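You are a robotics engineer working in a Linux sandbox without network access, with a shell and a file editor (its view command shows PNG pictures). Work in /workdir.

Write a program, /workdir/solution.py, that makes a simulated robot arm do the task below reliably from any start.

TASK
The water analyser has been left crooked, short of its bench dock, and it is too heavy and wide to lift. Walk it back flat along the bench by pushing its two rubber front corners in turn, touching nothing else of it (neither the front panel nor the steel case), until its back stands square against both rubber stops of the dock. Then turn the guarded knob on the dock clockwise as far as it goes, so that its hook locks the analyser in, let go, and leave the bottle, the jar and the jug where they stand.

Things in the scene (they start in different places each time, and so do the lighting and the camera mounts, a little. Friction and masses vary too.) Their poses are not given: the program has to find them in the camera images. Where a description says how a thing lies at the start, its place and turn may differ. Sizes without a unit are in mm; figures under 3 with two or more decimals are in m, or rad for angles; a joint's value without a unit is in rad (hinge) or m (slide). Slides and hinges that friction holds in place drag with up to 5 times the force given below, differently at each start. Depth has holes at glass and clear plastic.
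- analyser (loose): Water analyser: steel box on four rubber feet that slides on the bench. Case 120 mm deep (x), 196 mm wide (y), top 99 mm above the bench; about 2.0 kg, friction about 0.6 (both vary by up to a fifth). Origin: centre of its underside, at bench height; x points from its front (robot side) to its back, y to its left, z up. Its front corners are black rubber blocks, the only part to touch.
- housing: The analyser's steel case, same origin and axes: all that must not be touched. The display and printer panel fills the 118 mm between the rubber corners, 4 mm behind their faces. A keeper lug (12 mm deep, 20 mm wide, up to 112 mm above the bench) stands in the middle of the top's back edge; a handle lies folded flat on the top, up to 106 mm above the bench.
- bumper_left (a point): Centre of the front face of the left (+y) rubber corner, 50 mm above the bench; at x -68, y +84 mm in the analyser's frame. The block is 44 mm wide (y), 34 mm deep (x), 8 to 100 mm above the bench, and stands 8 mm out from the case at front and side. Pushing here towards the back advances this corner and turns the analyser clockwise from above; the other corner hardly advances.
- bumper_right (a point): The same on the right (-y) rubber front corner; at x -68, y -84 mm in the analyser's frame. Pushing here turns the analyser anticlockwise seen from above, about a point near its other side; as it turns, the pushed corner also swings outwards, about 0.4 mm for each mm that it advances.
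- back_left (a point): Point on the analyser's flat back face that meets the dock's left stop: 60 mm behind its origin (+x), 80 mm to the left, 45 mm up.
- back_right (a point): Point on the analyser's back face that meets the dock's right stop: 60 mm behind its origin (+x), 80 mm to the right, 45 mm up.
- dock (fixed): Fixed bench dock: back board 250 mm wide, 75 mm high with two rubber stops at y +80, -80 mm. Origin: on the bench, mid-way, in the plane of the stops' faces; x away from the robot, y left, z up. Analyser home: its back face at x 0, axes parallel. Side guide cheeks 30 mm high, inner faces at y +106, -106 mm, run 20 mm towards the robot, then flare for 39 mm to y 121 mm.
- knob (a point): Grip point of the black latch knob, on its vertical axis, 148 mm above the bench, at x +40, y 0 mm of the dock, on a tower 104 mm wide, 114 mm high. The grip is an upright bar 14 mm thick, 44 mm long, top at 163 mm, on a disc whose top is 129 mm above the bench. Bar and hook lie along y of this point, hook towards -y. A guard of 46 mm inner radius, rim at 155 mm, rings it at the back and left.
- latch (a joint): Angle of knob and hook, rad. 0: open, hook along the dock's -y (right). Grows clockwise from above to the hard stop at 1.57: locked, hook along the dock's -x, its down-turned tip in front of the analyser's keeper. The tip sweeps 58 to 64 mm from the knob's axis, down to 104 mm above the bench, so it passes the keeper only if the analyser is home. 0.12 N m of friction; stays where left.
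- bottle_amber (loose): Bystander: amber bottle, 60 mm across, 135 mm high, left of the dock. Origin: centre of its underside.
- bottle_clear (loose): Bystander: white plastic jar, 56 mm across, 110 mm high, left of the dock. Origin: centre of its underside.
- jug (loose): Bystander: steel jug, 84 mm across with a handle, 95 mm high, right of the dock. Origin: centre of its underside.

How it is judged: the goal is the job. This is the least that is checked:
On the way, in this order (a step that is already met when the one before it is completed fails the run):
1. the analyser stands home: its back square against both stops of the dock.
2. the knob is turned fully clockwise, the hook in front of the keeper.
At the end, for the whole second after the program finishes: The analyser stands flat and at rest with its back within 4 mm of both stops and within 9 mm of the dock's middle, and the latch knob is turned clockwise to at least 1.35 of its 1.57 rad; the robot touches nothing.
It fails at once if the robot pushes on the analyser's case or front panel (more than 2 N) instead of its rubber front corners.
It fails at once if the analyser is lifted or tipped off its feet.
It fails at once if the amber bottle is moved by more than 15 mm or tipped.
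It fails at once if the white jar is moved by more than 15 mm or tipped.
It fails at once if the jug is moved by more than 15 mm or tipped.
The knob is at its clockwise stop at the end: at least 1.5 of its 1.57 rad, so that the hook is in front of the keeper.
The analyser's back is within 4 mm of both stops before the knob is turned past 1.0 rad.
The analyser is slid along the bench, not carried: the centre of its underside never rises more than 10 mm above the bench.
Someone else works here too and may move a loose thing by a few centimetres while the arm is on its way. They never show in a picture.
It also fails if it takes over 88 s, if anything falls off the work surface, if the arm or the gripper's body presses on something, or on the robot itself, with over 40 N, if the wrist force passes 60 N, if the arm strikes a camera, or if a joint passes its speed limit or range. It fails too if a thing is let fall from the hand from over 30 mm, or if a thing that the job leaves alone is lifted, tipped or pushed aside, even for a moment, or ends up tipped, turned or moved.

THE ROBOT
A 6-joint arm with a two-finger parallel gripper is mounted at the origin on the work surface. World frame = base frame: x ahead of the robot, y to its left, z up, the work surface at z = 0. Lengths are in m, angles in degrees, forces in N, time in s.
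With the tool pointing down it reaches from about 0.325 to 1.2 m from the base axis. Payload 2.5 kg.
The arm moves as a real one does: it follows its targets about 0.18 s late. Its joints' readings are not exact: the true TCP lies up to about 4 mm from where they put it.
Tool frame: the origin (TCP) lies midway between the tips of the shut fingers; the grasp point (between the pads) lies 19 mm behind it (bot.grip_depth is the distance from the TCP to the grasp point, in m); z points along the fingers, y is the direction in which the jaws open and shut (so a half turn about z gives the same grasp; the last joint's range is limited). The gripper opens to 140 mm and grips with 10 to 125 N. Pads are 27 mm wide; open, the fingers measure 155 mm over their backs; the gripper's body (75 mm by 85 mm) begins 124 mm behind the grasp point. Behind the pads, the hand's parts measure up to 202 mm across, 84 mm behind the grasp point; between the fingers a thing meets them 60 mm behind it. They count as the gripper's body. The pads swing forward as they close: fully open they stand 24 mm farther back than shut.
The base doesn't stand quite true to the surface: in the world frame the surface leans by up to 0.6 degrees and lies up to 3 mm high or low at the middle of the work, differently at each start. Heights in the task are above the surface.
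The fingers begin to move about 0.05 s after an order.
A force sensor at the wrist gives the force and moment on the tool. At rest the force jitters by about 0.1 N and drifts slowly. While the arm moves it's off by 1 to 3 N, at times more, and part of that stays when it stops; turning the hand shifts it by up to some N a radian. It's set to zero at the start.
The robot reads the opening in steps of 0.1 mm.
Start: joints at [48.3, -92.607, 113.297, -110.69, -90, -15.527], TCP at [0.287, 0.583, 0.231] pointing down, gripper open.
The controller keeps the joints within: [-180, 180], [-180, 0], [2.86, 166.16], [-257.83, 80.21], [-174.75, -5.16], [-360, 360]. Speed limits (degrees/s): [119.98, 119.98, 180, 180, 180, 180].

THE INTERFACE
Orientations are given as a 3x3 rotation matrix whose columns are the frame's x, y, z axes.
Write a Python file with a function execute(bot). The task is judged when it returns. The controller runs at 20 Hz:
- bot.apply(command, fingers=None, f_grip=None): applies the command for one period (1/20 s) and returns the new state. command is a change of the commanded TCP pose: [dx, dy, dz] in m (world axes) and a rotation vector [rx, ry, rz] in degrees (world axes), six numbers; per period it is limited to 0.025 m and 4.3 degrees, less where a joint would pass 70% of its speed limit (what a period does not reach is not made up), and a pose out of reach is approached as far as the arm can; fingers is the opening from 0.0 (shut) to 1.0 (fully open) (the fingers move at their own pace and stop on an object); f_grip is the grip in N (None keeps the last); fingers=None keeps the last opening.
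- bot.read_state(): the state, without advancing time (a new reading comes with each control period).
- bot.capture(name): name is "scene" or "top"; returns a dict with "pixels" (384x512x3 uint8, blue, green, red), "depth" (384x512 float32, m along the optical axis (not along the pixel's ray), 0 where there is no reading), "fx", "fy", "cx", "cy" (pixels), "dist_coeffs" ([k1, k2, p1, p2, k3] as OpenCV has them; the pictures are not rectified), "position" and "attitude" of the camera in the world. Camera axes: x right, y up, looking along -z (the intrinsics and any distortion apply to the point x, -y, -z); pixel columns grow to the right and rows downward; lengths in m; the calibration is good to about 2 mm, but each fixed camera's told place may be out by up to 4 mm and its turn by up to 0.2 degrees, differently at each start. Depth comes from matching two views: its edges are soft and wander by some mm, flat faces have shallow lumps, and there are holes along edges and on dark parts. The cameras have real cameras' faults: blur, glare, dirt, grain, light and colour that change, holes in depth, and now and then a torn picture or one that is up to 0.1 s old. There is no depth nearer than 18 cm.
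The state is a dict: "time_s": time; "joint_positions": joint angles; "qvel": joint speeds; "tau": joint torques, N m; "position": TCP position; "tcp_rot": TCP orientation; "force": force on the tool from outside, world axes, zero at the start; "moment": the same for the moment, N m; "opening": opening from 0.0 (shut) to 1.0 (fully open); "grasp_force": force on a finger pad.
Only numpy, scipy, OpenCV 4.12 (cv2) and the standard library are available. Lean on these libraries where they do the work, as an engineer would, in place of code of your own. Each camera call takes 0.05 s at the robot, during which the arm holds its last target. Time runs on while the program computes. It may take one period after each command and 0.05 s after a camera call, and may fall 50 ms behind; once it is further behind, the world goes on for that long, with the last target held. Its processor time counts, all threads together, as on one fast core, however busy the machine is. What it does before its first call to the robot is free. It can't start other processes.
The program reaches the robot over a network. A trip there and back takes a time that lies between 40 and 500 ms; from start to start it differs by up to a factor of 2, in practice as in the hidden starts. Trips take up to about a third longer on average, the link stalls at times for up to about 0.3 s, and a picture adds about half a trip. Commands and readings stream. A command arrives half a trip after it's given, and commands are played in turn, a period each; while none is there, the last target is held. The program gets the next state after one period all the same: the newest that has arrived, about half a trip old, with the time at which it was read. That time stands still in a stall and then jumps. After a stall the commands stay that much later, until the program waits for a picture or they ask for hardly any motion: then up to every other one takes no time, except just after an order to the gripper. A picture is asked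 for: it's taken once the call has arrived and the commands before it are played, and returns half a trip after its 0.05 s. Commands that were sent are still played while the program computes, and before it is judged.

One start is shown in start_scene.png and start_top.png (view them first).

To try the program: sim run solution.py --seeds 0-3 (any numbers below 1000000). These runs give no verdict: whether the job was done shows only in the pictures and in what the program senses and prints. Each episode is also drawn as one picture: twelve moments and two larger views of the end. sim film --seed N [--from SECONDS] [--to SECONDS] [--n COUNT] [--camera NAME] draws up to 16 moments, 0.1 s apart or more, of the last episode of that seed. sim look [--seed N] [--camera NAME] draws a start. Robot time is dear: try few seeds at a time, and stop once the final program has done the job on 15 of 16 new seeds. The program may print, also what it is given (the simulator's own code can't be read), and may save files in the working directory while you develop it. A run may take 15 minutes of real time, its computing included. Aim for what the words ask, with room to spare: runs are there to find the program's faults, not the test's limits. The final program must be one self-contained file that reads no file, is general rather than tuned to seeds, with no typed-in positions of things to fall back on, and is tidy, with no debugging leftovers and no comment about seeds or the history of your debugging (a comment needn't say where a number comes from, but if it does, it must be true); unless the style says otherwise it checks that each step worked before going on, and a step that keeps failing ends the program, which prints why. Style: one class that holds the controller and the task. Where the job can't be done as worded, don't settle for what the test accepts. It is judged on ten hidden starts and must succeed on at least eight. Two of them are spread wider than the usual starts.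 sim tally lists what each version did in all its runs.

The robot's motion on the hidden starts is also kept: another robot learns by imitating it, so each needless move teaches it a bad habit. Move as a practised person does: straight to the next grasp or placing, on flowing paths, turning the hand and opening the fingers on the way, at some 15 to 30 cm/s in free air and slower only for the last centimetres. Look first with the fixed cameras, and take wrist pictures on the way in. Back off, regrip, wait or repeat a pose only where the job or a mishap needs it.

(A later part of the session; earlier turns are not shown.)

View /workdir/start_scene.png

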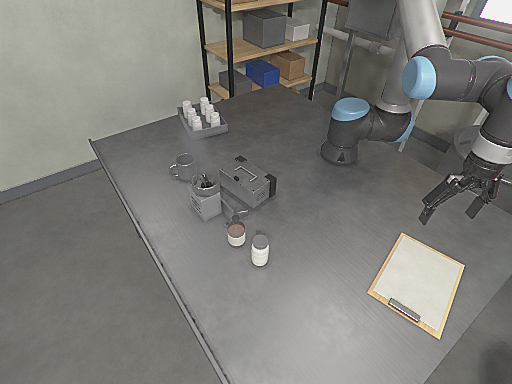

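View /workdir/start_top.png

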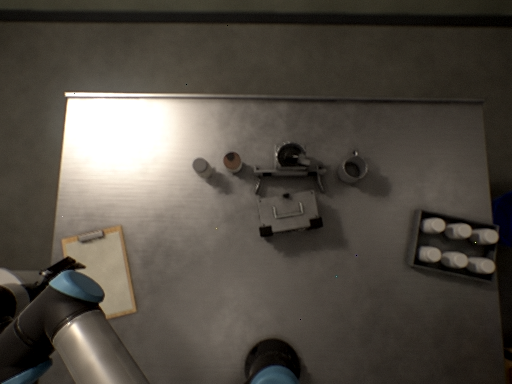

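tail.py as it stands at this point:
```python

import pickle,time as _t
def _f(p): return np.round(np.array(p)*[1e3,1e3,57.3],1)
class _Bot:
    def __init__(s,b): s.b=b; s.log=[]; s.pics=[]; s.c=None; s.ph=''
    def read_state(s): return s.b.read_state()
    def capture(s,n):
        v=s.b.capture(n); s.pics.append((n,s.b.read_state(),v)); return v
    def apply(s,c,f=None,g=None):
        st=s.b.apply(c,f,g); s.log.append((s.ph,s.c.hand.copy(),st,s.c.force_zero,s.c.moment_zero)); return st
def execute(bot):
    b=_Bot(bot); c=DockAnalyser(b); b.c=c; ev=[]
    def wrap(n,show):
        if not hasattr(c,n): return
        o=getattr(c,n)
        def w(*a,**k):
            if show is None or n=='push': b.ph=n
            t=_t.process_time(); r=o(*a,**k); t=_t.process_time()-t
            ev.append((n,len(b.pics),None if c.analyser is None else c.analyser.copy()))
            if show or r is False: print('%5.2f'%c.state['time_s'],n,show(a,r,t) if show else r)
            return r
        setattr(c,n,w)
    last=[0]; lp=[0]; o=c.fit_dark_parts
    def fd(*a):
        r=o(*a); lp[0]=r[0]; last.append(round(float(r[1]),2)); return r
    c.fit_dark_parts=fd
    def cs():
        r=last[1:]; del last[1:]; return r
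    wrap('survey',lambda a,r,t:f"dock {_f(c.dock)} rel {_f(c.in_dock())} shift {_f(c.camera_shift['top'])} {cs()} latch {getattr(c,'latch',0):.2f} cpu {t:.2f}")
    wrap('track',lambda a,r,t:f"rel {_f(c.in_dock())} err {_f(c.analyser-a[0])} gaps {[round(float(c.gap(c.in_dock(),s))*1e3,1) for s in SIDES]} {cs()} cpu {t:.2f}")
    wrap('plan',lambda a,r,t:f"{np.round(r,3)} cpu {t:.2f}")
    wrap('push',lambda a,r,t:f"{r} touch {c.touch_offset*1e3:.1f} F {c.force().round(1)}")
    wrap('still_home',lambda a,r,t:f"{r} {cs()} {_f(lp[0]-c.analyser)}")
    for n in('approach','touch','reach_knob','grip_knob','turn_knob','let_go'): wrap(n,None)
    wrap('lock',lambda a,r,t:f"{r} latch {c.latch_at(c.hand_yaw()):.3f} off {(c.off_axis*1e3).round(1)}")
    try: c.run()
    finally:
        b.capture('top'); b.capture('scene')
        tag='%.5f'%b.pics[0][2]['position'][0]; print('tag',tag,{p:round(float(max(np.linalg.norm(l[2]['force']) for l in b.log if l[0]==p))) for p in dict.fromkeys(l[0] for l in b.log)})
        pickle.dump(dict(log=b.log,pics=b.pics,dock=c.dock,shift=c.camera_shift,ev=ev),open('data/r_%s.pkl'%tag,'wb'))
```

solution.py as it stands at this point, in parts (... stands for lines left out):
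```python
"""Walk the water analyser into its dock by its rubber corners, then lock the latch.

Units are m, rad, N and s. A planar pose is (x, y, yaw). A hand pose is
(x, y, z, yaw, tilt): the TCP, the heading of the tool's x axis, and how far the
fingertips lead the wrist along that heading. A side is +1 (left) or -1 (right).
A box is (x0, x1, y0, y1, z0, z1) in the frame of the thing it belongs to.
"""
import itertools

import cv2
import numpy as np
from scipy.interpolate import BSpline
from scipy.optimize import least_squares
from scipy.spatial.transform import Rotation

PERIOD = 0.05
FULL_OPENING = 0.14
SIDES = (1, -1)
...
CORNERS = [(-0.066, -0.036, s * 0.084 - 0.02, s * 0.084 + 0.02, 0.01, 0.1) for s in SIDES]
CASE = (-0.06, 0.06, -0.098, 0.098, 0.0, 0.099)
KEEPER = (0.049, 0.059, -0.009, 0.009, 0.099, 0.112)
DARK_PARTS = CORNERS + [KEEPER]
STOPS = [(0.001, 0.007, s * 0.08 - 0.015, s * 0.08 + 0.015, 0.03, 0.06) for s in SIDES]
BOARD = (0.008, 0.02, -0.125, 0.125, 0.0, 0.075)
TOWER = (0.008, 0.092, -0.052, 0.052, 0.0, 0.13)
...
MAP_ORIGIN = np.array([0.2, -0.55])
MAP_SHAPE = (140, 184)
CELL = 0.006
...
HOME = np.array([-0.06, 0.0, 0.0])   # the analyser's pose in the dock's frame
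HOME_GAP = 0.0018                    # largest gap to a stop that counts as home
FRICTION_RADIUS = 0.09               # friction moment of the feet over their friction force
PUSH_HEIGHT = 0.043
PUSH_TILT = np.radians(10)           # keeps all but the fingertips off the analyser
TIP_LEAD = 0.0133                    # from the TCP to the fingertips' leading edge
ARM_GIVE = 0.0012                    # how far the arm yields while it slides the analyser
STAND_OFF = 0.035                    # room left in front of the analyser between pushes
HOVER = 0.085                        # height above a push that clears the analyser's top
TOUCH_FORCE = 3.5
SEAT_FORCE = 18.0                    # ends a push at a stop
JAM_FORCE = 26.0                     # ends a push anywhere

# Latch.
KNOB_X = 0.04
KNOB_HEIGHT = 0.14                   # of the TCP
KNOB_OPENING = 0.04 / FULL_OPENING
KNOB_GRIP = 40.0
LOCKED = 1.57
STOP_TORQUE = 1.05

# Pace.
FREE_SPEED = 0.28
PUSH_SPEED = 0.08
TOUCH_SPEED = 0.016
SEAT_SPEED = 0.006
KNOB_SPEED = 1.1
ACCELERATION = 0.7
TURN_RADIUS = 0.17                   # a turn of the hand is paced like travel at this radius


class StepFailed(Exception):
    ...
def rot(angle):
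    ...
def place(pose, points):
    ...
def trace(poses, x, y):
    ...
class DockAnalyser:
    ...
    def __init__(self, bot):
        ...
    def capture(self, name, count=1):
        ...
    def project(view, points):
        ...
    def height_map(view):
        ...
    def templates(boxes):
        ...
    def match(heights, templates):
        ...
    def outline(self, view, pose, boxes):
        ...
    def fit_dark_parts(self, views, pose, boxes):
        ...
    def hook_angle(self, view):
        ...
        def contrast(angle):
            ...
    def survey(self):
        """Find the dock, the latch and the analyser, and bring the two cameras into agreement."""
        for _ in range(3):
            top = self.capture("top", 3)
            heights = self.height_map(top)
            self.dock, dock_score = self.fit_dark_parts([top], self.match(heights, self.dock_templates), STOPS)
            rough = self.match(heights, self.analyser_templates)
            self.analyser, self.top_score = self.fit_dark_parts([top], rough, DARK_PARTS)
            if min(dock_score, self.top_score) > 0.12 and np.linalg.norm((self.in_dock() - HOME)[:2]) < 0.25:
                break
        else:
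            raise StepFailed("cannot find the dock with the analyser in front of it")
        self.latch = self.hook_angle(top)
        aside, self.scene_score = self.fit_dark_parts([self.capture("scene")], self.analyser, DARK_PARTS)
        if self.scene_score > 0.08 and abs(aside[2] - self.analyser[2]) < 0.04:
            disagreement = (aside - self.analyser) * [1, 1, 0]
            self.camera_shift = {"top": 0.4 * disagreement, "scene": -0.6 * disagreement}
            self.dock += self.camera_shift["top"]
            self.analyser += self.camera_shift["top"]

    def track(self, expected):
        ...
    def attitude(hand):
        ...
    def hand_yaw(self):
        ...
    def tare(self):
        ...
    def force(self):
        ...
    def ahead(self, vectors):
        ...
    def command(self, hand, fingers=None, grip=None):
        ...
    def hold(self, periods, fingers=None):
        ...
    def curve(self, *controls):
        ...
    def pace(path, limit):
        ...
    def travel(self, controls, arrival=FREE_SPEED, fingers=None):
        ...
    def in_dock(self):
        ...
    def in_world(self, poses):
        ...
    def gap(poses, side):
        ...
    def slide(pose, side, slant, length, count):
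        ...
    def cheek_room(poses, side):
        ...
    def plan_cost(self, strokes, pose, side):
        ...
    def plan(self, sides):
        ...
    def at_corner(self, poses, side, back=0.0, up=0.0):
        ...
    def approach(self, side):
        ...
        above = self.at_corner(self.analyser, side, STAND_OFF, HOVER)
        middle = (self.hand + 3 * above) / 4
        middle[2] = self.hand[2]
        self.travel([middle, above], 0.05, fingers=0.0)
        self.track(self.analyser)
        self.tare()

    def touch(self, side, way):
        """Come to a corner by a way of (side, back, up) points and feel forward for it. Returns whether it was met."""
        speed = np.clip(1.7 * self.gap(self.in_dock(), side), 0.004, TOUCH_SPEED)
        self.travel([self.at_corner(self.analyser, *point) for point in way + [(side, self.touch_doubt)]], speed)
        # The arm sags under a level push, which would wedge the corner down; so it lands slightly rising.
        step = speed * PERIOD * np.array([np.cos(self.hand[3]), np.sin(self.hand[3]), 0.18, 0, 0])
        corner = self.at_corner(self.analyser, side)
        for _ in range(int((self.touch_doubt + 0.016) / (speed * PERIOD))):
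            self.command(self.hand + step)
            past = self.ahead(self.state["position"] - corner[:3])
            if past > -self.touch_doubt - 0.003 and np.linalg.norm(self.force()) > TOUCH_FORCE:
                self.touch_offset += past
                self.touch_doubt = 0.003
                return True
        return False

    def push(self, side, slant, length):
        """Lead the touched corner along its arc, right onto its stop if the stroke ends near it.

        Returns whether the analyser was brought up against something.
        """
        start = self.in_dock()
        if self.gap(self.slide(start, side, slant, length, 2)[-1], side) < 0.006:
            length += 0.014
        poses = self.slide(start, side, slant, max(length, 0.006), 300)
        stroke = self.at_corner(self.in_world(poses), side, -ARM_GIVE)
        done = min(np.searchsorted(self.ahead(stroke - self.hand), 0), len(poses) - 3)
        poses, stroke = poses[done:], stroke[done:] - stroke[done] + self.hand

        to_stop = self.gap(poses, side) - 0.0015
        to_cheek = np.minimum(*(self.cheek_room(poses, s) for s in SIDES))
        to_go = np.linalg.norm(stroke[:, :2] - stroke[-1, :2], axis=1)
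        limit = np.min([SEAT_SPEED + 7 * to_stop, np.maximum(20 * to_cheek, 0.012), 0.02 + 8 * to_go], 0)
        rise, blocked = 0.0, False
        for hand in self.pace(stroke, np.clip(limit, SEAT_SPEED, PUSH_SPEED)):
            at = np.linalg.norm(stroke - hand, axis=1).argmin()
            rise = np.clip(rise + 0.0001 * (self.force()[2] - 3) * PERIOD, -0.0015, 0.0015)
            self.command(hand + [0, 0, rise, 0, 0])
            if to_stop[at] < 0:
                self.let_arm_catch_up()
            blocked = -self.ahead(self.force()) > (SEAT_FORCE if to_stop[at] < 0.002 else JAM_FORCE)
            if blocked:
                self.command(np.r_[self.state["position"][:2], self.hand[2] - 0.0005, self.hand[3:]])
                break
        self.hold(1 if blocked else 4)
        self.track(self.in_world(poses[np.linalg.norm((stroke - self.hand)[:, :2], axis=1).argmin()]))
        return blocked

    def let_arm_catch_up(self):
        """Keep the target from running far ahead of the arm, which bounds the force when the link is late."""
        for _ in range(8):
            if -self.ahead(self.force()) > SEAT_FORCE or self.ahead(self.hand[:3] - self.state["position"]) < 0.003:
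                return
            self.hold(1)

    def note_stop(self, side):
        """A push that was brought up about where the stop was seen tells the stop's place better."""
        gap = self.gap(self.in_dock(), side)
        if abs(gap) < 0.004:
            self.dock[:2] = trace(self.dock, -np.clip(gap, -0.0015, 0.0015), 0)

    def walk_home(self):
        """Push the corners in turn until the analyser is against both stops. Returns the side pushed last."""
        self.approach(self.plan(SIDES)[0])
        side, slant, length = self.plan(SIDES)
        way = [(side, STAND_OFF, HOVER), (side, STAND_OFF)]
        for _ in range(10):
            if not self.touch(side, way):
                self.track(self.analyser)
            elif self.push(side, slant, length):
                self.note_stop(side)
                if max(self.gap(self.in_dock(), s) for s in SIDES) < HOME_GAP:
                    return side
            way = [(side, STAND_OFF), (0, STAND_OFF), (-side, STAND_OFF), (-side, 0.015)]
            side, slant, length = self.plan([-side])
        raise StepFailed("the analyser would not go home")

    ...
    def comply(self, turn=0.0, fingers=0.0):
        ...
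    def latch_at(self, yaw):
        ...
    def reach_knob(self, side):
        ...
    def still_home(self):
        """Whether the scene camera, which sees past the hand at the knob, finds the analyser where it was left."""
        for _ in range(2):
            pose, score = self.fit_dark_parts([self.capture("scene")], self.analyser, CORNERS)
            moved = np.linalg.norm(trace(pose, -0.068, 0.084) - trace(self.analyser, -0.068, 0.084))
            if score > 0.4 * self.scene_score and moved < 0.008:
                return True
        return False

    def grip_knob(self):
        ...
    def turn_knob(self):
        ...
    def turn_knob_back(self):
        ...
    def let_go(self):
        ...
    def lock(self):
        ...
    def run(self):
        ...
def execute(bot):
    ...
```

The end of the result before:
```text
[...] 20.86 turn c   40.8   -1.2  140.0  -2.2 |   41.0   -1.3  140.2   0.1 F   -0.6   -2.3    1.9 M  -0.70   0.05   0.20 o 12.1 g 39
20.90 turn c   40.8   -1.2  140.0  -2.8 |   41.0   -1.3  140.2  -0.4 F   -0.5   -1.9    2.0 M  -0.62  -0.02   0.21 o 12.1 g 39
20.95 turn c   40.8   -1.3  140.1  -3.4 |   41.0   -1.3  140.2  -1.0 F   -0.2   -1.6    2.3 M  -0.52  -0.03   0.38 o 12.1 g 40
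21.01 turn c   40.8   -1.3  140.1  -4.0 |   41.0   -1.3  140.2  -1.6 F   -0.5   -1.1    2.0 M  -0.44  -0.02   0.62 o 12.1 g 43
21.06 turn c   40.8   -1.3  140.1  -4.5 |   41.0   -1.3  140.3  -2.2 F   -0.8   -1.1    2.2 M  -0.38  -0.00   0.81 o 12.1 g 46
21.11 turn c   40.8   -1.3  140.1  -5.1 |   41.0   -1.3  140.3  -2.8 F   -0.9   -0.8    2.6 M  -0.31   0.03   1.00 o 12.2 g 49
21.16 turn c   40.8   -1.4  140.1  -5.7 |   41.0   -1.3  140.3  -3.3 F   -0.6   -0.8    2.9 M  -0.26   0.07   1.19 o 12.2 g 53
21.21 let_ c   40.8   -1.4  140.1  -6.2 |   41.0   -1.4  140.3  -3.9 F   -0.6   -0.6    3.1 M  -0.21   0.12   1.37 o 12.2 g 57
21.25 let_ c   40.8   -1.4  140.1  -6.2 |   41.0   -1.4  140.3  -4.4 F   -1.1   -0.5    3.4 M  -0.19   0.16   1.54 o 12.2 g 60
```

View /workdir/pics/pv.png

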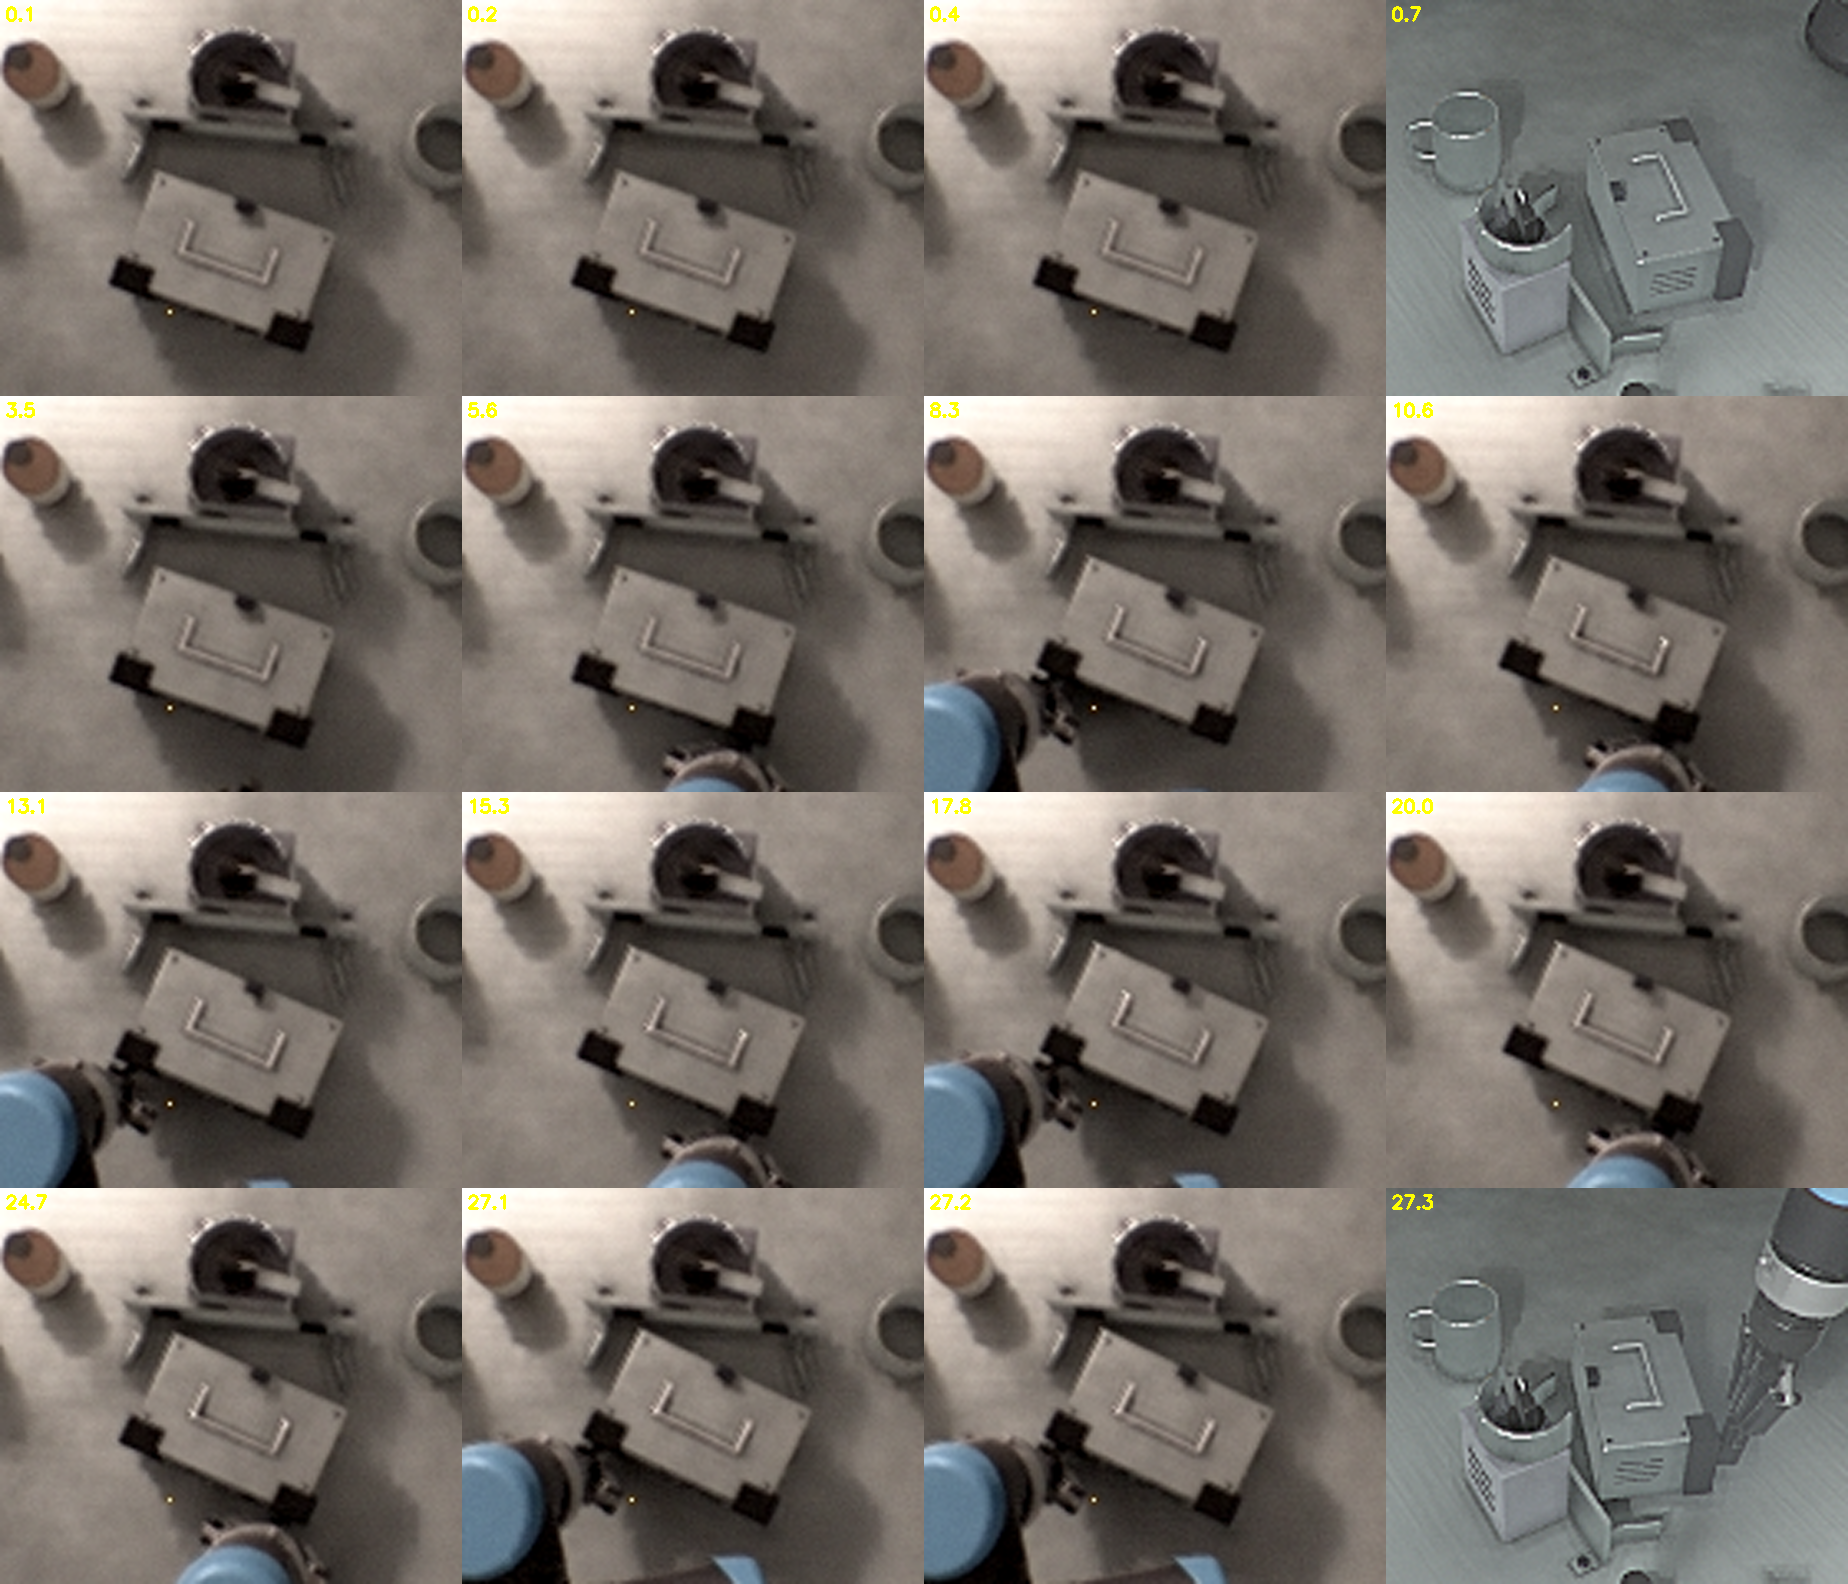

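```bash
cd /workdir; python3 - <<'E'
s=open('solution.py').read()
def cut(a,b,new):
    global s
    i=s.index(a);j=s.index(b,i);s=s[:i]+new+s[j:]
def rep(a,b):
    global s
    assert s.count(a)==1,a; s=s.replace(a,b)
cut("    def touch","            past =",'''    def touch(self, side, way):
        """Come to a corner by a way of (side, back, up) points and feel for it. Returns whether it was met."""
        # The fingertips land outwards, as the corner will swing, and rising: the arm
        # sags under a level push, which would wedge the corner down on the bench.
        corner = self.at_corner(self.analyser, side)
        landing = np.r_[rot(corner[3]) @ [1, side * 0.35], 0.33, 0, 0]
        speed = np.clip(1.5 * self.gap(self.in_dock(), side), 0.004, TOUCH_SPEED)
        controls = [self.at_corner(self.analyser, *point) for point in way]
        self.travel(controls + [corner - self.touch_doubt * landing], speed)
        for _ in range(int((self.touch_doubt + 0.016) / (speed * PERIOD))):
            self.command(self.hand + speed * PERIOD * landing)
            self.let_arm_catch_up(0.004, TOUCH_FORCE)
''')
rep("TOUCH_SPEED = 0.016","TOUCH_SPEED = 0.011")
rep("                self.let_arm_catch_up()","                self.let_arm_catch_up(0.003, SEAT_FORCE)")
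cut("    def let_arm","                return\n",'''    def let_arm_catch_up(self, lead, force):
        """Keep the target within `lead` of the arm until `force` is felt, in case the link is late."""
        for _ in range(8):
            if -self.ahead(self.force()) > force or self.ahead(self.hand[:3] - self.state["position"]) < lead:
''')
cut("        to_go = np.linalg.norm(stroke","        rise, blocked",'''        gone, to_go = (np.linalg.norm(stroke[:, :2] - stroke[end, :2], axis=1) for end in (0, -1))
        limit = np.min([SEAT_SPEED + 7 * to_stop, np.maximum(20 * to_cheek, 0.012),
                        0.02 + 10 * np.minimum(gone, to_go)], 0)
        most = np.where(to_stop < 0.002, SEAT_FORCE, np.where(gone < 0.008, BREAKAWAY_FORCE, JAM_FORCE))
''')
rep("(SEAT_FORCE if to_stop[at] < 0.002 else JAM_FORCE)","most[at]")
rep("JAM_FORCE = 26.0                     # ends a push anywhere","JAM_FORCE = 25.0                     # ends a push that is under way\nBREAKAWAY_FORCE = 35.0               # ends a push that is only starting")
cut("            if not self.touch(side, way)","        raise StepFailed(\"the analyser would",'''            touched = self.touch(side, way)
            if not touched:
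                self.track(self.analyser)
            blocked = touched and self.push(side, slant, length)
            seated = blocked and self.at_stop(side)
            if seated and max(self.gap(self.in_dock(), s) for s in SIDES) < HOME_GAP:
                return side
            as_planned = seated or (touched and not blocked)
            last = side
            side, slant, length = self.plan([-last] if as_planned else SIDES)
            way = [] if side == last else [(last, STAND_OFF), (0, STAND_OFF), (side, STAND_OFF), (side, 0.015)]
''')
cut("    def note_stop","    def walk_home",'''    def at_stop(self, side):
        """Whether a blocked push ended at this side's stop. If so, that corrects the dock's place."""
        gap = self.gap(self.in_dock(), side)
        if gap > 0.004:
            return False
        self.dock[:2] = trace(self.dock, -np.clip(gap, -0.0015, 0.0015), 0)
        return True

''')
rep("if self.scene_score > 0.08 and abs(aside[2] - self.analyser[2]) < 0.04:\n","if score > 0.08 and abs(aside[2] - self.analyser[2]) < 0.04:\n            self.scene_score = score\n")
rep("aside, self.scene_score = self.fit","aside, score = self.fit")
rep('''"""Whether the scene camera, which sees past the hand at the knob, finds the analyser where it was left."""
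''','''"""False if the scene camera, which sees past the hand at the knob, shows that the analyser has moved."""
        if self.scene_score is None:
            self.hold(3)
            return True
''')
open('solution.py','w').write(s)
t=open('tail.py').read()
t=t.replace('''F {c.force().round(1)}")''','''F {c.force().round(1)} {pf()}")''').replace("    def cs():","""    def pf():
        import itertools
        L=list(itertools.takewhile(lambda l:l[0]=='push',b.log[::-1]))[::-1];F=np.array([l[2]['force']-l[3] for l in L])
        return f"start {np.hypot(*F[:8,:2].T).max():.0f} minFz {F[:,2].min():.0f}"
    def cs():""")
open('tail.py','w').write(t)
E
cat solution.py tail.py > dev.py; sim run dev.py --seeds 12,13,15,16 | grep -v -e drawn -e ' plan '
for i in $(seq 20 59); do sim look --seed $i --camera top; done | sed 's/picture: //' > looks.txt
python3 -c "
import cv2,numpy as np
T=[]
for i,f in enumerate(open('looks.txt').read().split()):
    a=cv2.resize(cv2.imread(f),(512,384))[100:290,150:390].copy();cv2.putText(a,str(i+20),(3,15),0,.5,(0,255,255),1);T.append(a)
cv2.imwrite('pics/looks.png',np.vstack([np.hstack(T[i:i+8]) for i in range(0,40,8)]))"
```

View /workdir/pics/looks.png

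```text
seed 12: ran (21.03 s, 0.4 s of it while the program computed)
  peaks (forces smoothed over 0.04 s; joint_speed as a share of its limit): {'wrist_N': 31.06, 'joint_speed': 0.43}
  printed:
     0.69 survey dock [644.  136.9  -5.6] rel [-135.5   -6.9  -13.4] shift [ 1.2  0.7 -0. ] [0.58, 0.49, 0.11] latch 0.16 cpu 0.24
     3.45 track rel [-135.5   -6.9  -13.4] err [0. 0. 0.] gaps [55.2, 92.1] [0.5] cpu 0.02
     8.19 track rel [-82.9  -2.   15.3] err [2.7 0.3 0.5] gaps [42.1, -0.1] [0.36] cpu 0.03
     8.19 push True touch 1.8 F [-12.6  -1.8   6.2] start 15 minFz 1
    13.33 track rel [-61.1   2.4  -0.2] err [-2.2  0.5 -0.5] gaps [0.9, 1.3] [0.51] cpu 0.02
    13.33 push True touch -1.0 F [-11.    0.1   4.6] start 17 minFz 2
    15.93 still_home True [0.1] [-0.2 -0.8  0. ]
    18.68 lock None latch 1.597 off [2.1 0.4]
    The analyser is docked and locked.
    tag 0.41645 {'approach': 2, 'touch': 10, 'push': 31, 'reach_knob': 8, 'grip_knob': 22, 'turn_knob': 15, 'let_go': 5}
seed 13: ran (24.75 s, 0.42 s of it while the program computed)
  peaks (forces smoothed over 0.04 s; joint_speed as a share of its limit): {'wrist_N': 33.67, 'joint_speed': 0.35}
  printed:
     0.71 survey dock [659.6 127.8  -4.5] rel [-143.6    9.   -17. ] shift [-1.6  0.1  0. ] [0.6, 0.41, 0.29] latch 0.02 cpu 0.24
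     3.48 track rel [-143.6    9.   -17. ] err [0. 0. 0.] gaps [58.5, 105.1] [0.39] cpu 0.02
     7.50 track rel [-105.3    8.1    3.9] err [-0.9 -0.5 -0.4] gaps [49.9, 38.9] [0.48] cpu 0.03
     7.50 push False touch 1.3 F [-7.2 -2.  -3.2] start 12 minFz -5
    11.71 track rel [-77.9   3.8 -10.5] err [0.2 1.  0.1] gaps [1.7, 30.8] [0.42] cpu 0.02
    11.71 push True touch 0.8 F [-10.    2.1   4. ] start 14 minFz -5
    16.16 track rel [-59.6   0.8   0.5] err [ 0.5 -0.3  0.5] gaps [0.1, -1.2] [0.38] cpu 0.02
    16.16 push True touch 1.9 F [-11.3   1.7   5.8] start 10 minFz -5
    18.81 still_home True [0.26] [ 0.3 -0.5 -0.2]
    21.82 lock None latch 1.611 off [1.7 0.5]
    The analyser is docked and locked.
    tag 0.44574 {'approach': 3, 'touch': 9, 'push': 34, 'reach_knob': 8, 'grip_knob': 16, 'turn_knob': 16, 'let_go': 5}
seed 15: ran (25.03 s, 0.37 s of it while the program computed)
  peaks (forces smoothed over 0.04 s; joint_speed as a share of its limit): {'wrist_N': 31.95, 'joint_speed': 0.34}
  printed:
     0.86 survey dock [645.2 161.3  -7.8] rel [-128.7   -8.5   -5.3] shift [ 1.5  1.1 -0. ] [0.58, 0.5, 0.21] latch 0.08 cpu 0.25
     3.60 track rel [-128.7   -8.2   -5.4] err [ 0.   0.3 -0.1] gaps [60.0, 75.1] [0.5] cpu 0.02
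     7.83 track rel [-90.2  -3.3  15.2] err [ 0.5 -1.5 -1. ] gaps [49.3, 7.5] [0.4] cpu 0.02
     7.83 push False touch 2.5 F [-7.2 -1.8 -1.1] start 11 minFz -3
    12.57 track rel [-62.9   0.2  -1.1] err [-1.   1.   0.4] gaps [1.1, 4.2] [0.46] cpu 0.02
    12.57 push True touch 0.7 F [-9.4  0.1  5.7] start 11 minFz -2
    16.80 track rel [-59.7   0.1  -0.1] err [ 0.8 -0.3  0.3] gaps [-0.5, -0.1] [0.35] cpu 0.02
    16.80 push True touch 2.9 F [-10.2   2.4   7.1] start 11 minFz 2
    19.43 still_home True [0.18] [ 0.  -0.3  0.1]
    22.53 lock None latch 1.596 off [2.9 0.2]
    The analyser is docked and locked.
    tag 0.40811 {'approach': 2, 'touch': 9, 'push': 30, 'reach_knob': 9, 'grip_knob': 11, 'turn_knob': 23, 'let_go': 4}
seed 16: ran (23.87 s, 0.47 s of it while the program computed)
  peaks (forces smoothed over 0.04 s; joint_speed as a share of its limit): {'wrist_N': 32.49, 'joint_speed': 0.35}
  printed:
     0.78 survey dock [ 639.1 -100.7   -2.5] rel [-127.   -11.    11.7] shift [1.7 4.2 0. ] [0.61, 0.42, 0.08] latch 0.26 cpu 0.24
     4.08 track rel [-127.3  -11.1   11.9] err [-0.2  0.   0.1] gaps [82.0, 49.0] [0.5] cpu 0.02
     7.71 track rel [-102.6  -10.4   -2.7] err [-0.6 -0.3 -0.1] gaps [38.1, 45.8] [0.45] cpu 0.03
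     7.71 push False touch 1.8 F [-6.5  1.5 -1. ] start 6 minFz -4
    11.72 track rel [-76.7  -4.6   9.7] err [ 0.5 -1.4 -0.3] gaps [28.4, 1.6] [0.47] cpu 0.02
    11.72 push True touch 2.4 F [-14.8  -0.3   9. ] start 10 minFz -5
    16.18 track rel [-59.    0.5  -0.9] err [ 0.6  2.2 -0.3] gaps [-2.4, -0.0] [0.36] cpu 0.02
    16.18 push True touch 1.4 F [-14.1  -1.5   8.8] start 6 minFz -5
    18.73 still_home True [0.06] [ 0.  -1.3  0.3]
    21.43 lock None latch 1.614 off [0.4 0.1]
    The analyser is docked and locked.
    tag 0.41837 {'approach': 3, 'touch': 14, 'push': 33, 'reach_knob': 13, 'grip_knob': 13, 'turn_knob': 11, 'let_go': 3}
4 run
```

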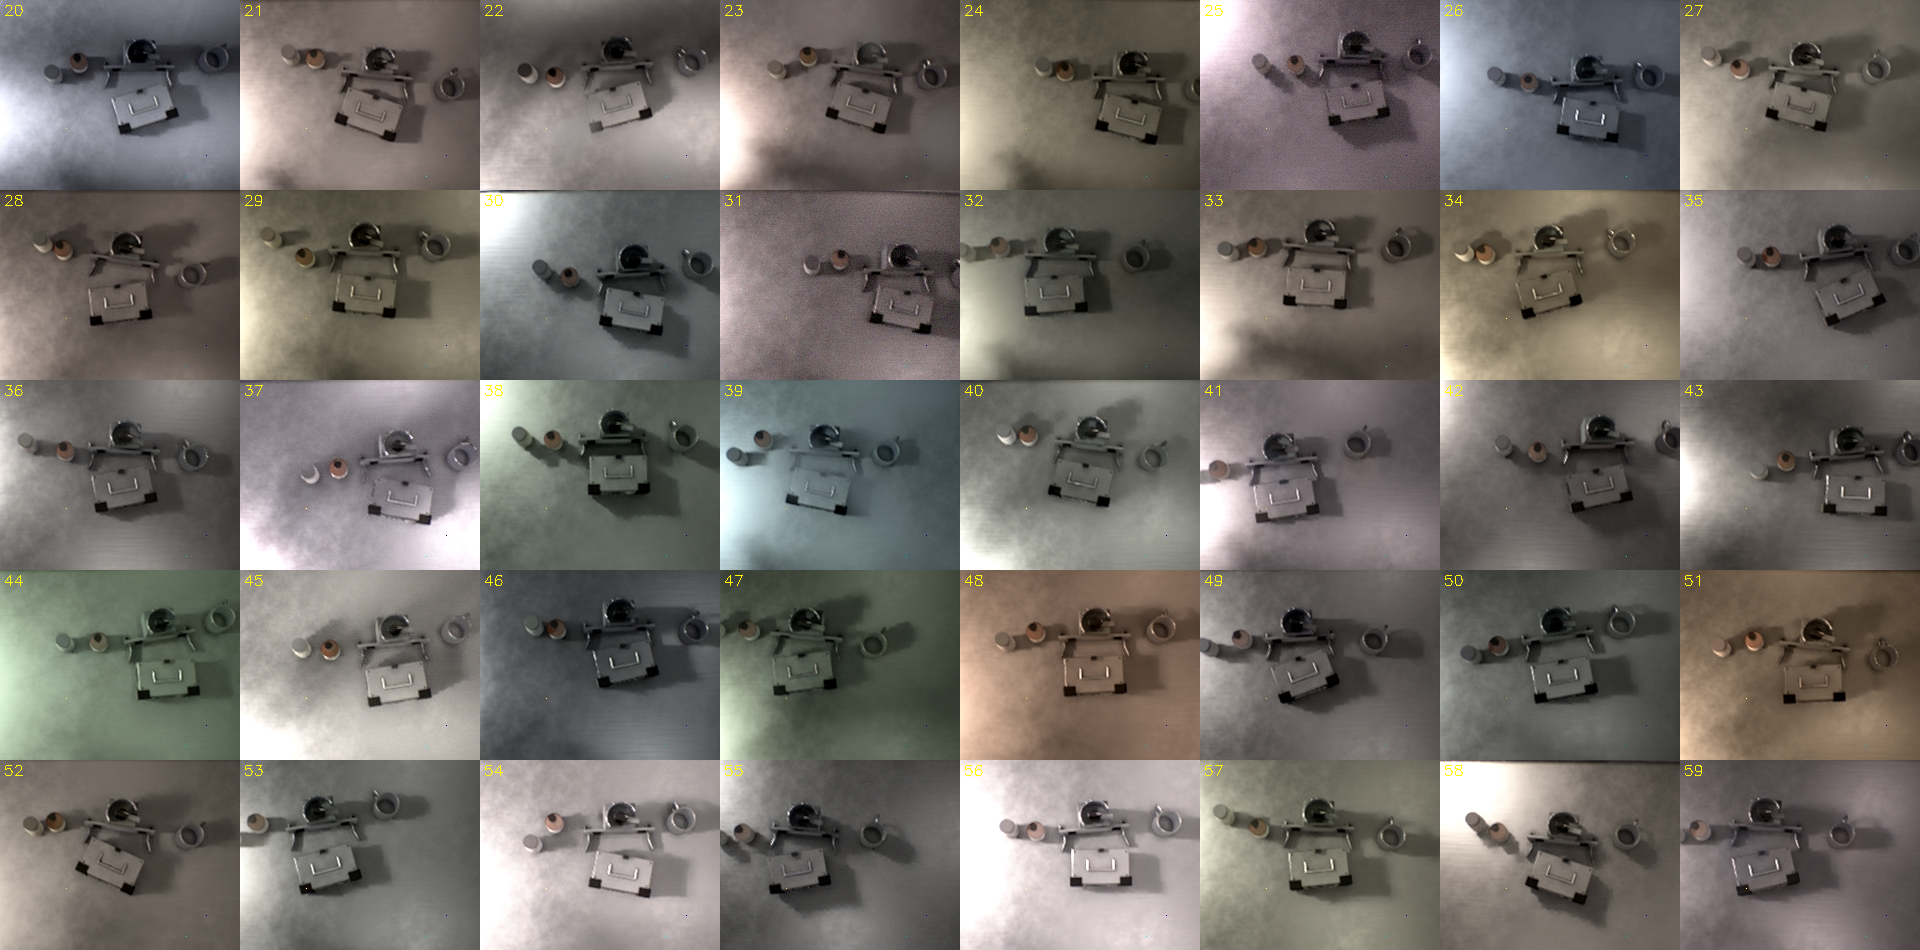

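```bash
cd /workdir; sim run dev.py --seeds 22,35,52 | grep -v -e drawn -e ' plan '
cat > tr.py <<'E'
from solution import *
import pickle,glob
class B:
    def read_state(s): return s.st
    def capture(s,n): return s.v[n]
rng=np.random.default_rng(1);T=[]
for f in sorted(glob.glob('data/r_*.pkl')):
    d=pickle.load(open(f,'rb'));P=d['pics']
    if P[1][0]!='top':continue
    b=B();b.st=P[0][1];b.v={'top':P[0][2],'scene':P[3][2]};c=DockAnalyser(b);c.survey();a=c.analyser.copy();b.v['top']=P[4][2];E=[]
    for k in range(25):
        t=rng.uniform(0,6.3);e=np.r_[rng.uniform(.01,.05)*np.array([np.cos(t),np.sin(t)]),rng.uniform(-.25,.25)*(k%2)]
        try: c.track(a+e);E.append(abs((c.analyser-a)*[1e3,1e3,100]).max())
        except StepFailed:E.append(999)
    print(f,np.sort(E)[-3:].round(1))
    x,y=[cv2.GaussianBlur(p[2]['pixels'].mean(2),(0,0),1)[110:310,110:350] for p in(P[3],P[-1])];T.append(np.clip(np.dstack([x/x.mean(),x/x.mean(),y/y.mean()])*128,0,255).astype('u1'))
while len(T)%7:T.append(0*T[0])
cv2.imwrite('pics/df.png',np.vstack([np.hstack(T[i:i+7]) for i in range(0,len(T),7)]))
E
python3 tr.py
```

View /workdir/pics/df.png

```text
seed 22: ran (21.91 s, 0.35 s of it while the program computed)
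  peaks (forces smoothed over 0.04 s; joint_speed as a share of its limit): {'wrist_N': 33.69, 'joint_speed': 0.35}
  printed:
     0.76 survey dock [659.4 -20.5   2.7] rel [-131.5   13.6   11.3] shift [-0.3  2.6 -0. ] [0.48, 0.29, 0.2] latch 0.10 cpu 0.20
     3.62 track rel [-131.2   13.4   11.3] err [ 0.2 -0.3  0. ] gaps [85.2, 53.7] [0.34] cpu 0.02
     9.49 track rel [-81.8   3.3 -13.9] err [-1.   1.2  0.3] gaps [0.8, 39.1] [0.39] cpu 0.02
     9.49 push True touch 1.4 F [-10.7   3.2   7.8] start 6 minFz -4
    14.05 track rel [-60.   -0.3   0.1] err [-0.2  0.5  0.5] gaps [0.2, -0.1] [0.31] cpu 0.02
    14.05 push True touch 2.8 F [-15.2   3.1  11. ] start 7 minFz -4
    16.66 still_home True [0.2] [ 0.6  0.5 -0.3]
    19.46 lock None latch 1.604 off [0.3 0.1]
    The analyser is docked and locked.
    tag 0.41491 {'approach': 2, 'touch': 9, 'push': 34, 'reach_knob': 14, 'grip_knob': 9, 'turn_knob': 3, 'let_go': 2}
seed 35: ran (25.07 s, 0.45 s of it while the program computed)
  peaks (forces smoothed over 0.04 s; joint_speed as a share of its limit): {'wrist_N': 37.27, 'joint_speed': 0.36}
  printed:
     0.83 survey dock [ 672.  -100.2    7.7] rel [-142.4  -13.5   13.9] shift [ 0.2 -1.6  0. ] [0.72, 0.33, 0.16] latch 0.20 cpu 0.23
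     4.35 track rel [-142.4  -13.5   14. ] err [0.  0.  0.1] gaps [99.9, 61.2] [0.35] cpu 0.02
     8.21 track rel [-111.3  -12.9   -4. ] err [-0.6 -0.3 -0.1] gaps [44.8, 56.1] [0.49] cpu 0.02
     8.21 push False touch 1.5 F [-7.9  0.4  1.5] start 6 minFz -4
    12.49 track rel [-79.4  -3.5  11.6] err [-0.2 -0.5 -0.2] gaps [33.7, 1.6] [0.42] cpu 0.02
    12.49 push True touch 1.0 F [-14.   -2.4   9.8] start 8 minFz -5
    17.23 track rel [-59.7  -0.9  -0.1] err [ 0.3 -0.5 -0.1] gaps [-0.5, -0.3] [0.37] cpu 0.02
    17.23 push True touch 2.2 F [-14.8  -3.5  10.4] start 5 minFz -4
    19.82 still_home True [0.15] [ 1.   1.3 -0.1]
    22.57 lock None latch 1.609 off [0.9 0.4]
    The analyser is docked and locked.
    tag 0.43280 {'approach': 2, 'touch': 15, 'push': 31, 'reach_knob': 15, 'grip_knob': 6, 'turn_knob': 9, 'let_go': 4}
seed 52: ran (24.47 s, 0.43 s of it while the program computed)
  peaks (forces smoothed over 0.04 s; joint_speed as a share of its limit): {'wrist_N': 33.85, 'joint_speed': 0.35}
  printed:
     0.73 survey dock [667.4  14.8  -8. ] rel [-127.4   13.8  -16.9] shift [-0.6  3.7 -0. ] [0.45, 0.47, 0.25] latch 0.10 cpu 0.21
     4.07 track rel [-127.4   13.8  -16.9] err [0. 0. 0.] gaps [42.4, 88.9] [0.45] cpu 0.02
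     7.86 track rel [-98.    8.2   1.6] err [-1.  -0.5 -0.4] gaps [39.8, 35.4] [0.45] cpu 0.02
     7.86 push False touch 0.6 F [-7.   2.6 -1.2] start 10 minFz -4
    12.52 track rel [-74.8   3.9  -9.9] err [0.8 1.4 0.3] gaps [-0.6, 26.8] [0.41] cpu 0.02
    12.52 push True touch 1.6 F [-10.9   4.4   6.5] start 11 minFz -4
    16.52 track rel [-60.4   0.9  -0.7] err [ 0.  -0.3 -0.5] gaps [-0.8, 1.3] [0.38] cpu 0.02
    16.52 push True touch 0.6 F [-11.6   4.4   7.8] start 10 minFz -4
    19.13 still_home True [0.22] [ 0.8 -0.5  0. ]
    22.03 lock None latch 1.594 off [0.1 0.1]
    The analyser is docked and locked.
    tag 0.44799 {'approach': 2, 'touch': 9, 'push': 34, 'reach_knob': 10, 'grip_knob': 27, 'turn_knob': 13, 'let_go': 3}
3 run
data/r_0.39655.pkl [0.5 0.5 0.5]
data/r_0.40717.pkl [0.4 0.4 0.4]
data/r_0.40811.pkl [0.3 0.3 0.3]
data/r_0.41254.pkl [0.4 0.4 0.4]
data/r_0.41491.pkl [0.3 0.3 0.4]
data/r_0.41548.pkl [0.3 0.3 0.3]
data/r_0.41556.pkl [0.3 0.3 0.5]
data/r_0.41645.pkl [0.1 0.2 0.2]
data/r_0.41837.pkl [0.3 0.3 0.5]
data/r_0.42034.pkl [0.9 0.9 1.5]
data/r_0.42167.pkl [1.1 1.1 1.2]
data/r_0.42970.pkl [0.2 0.3 0.3]
data/r_0.43280.pkl [0.6 0.7 0.7]
data/r_0.44043.pkl [0.1 0.1 0.1]
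data/r_0.44574.pkl [0.3 0.3 0.3]
data/r_0.44799.pkl [0.3 0.3 0.4]
data/r_0.44937.pkl [0.9 0.9 0.9]
```

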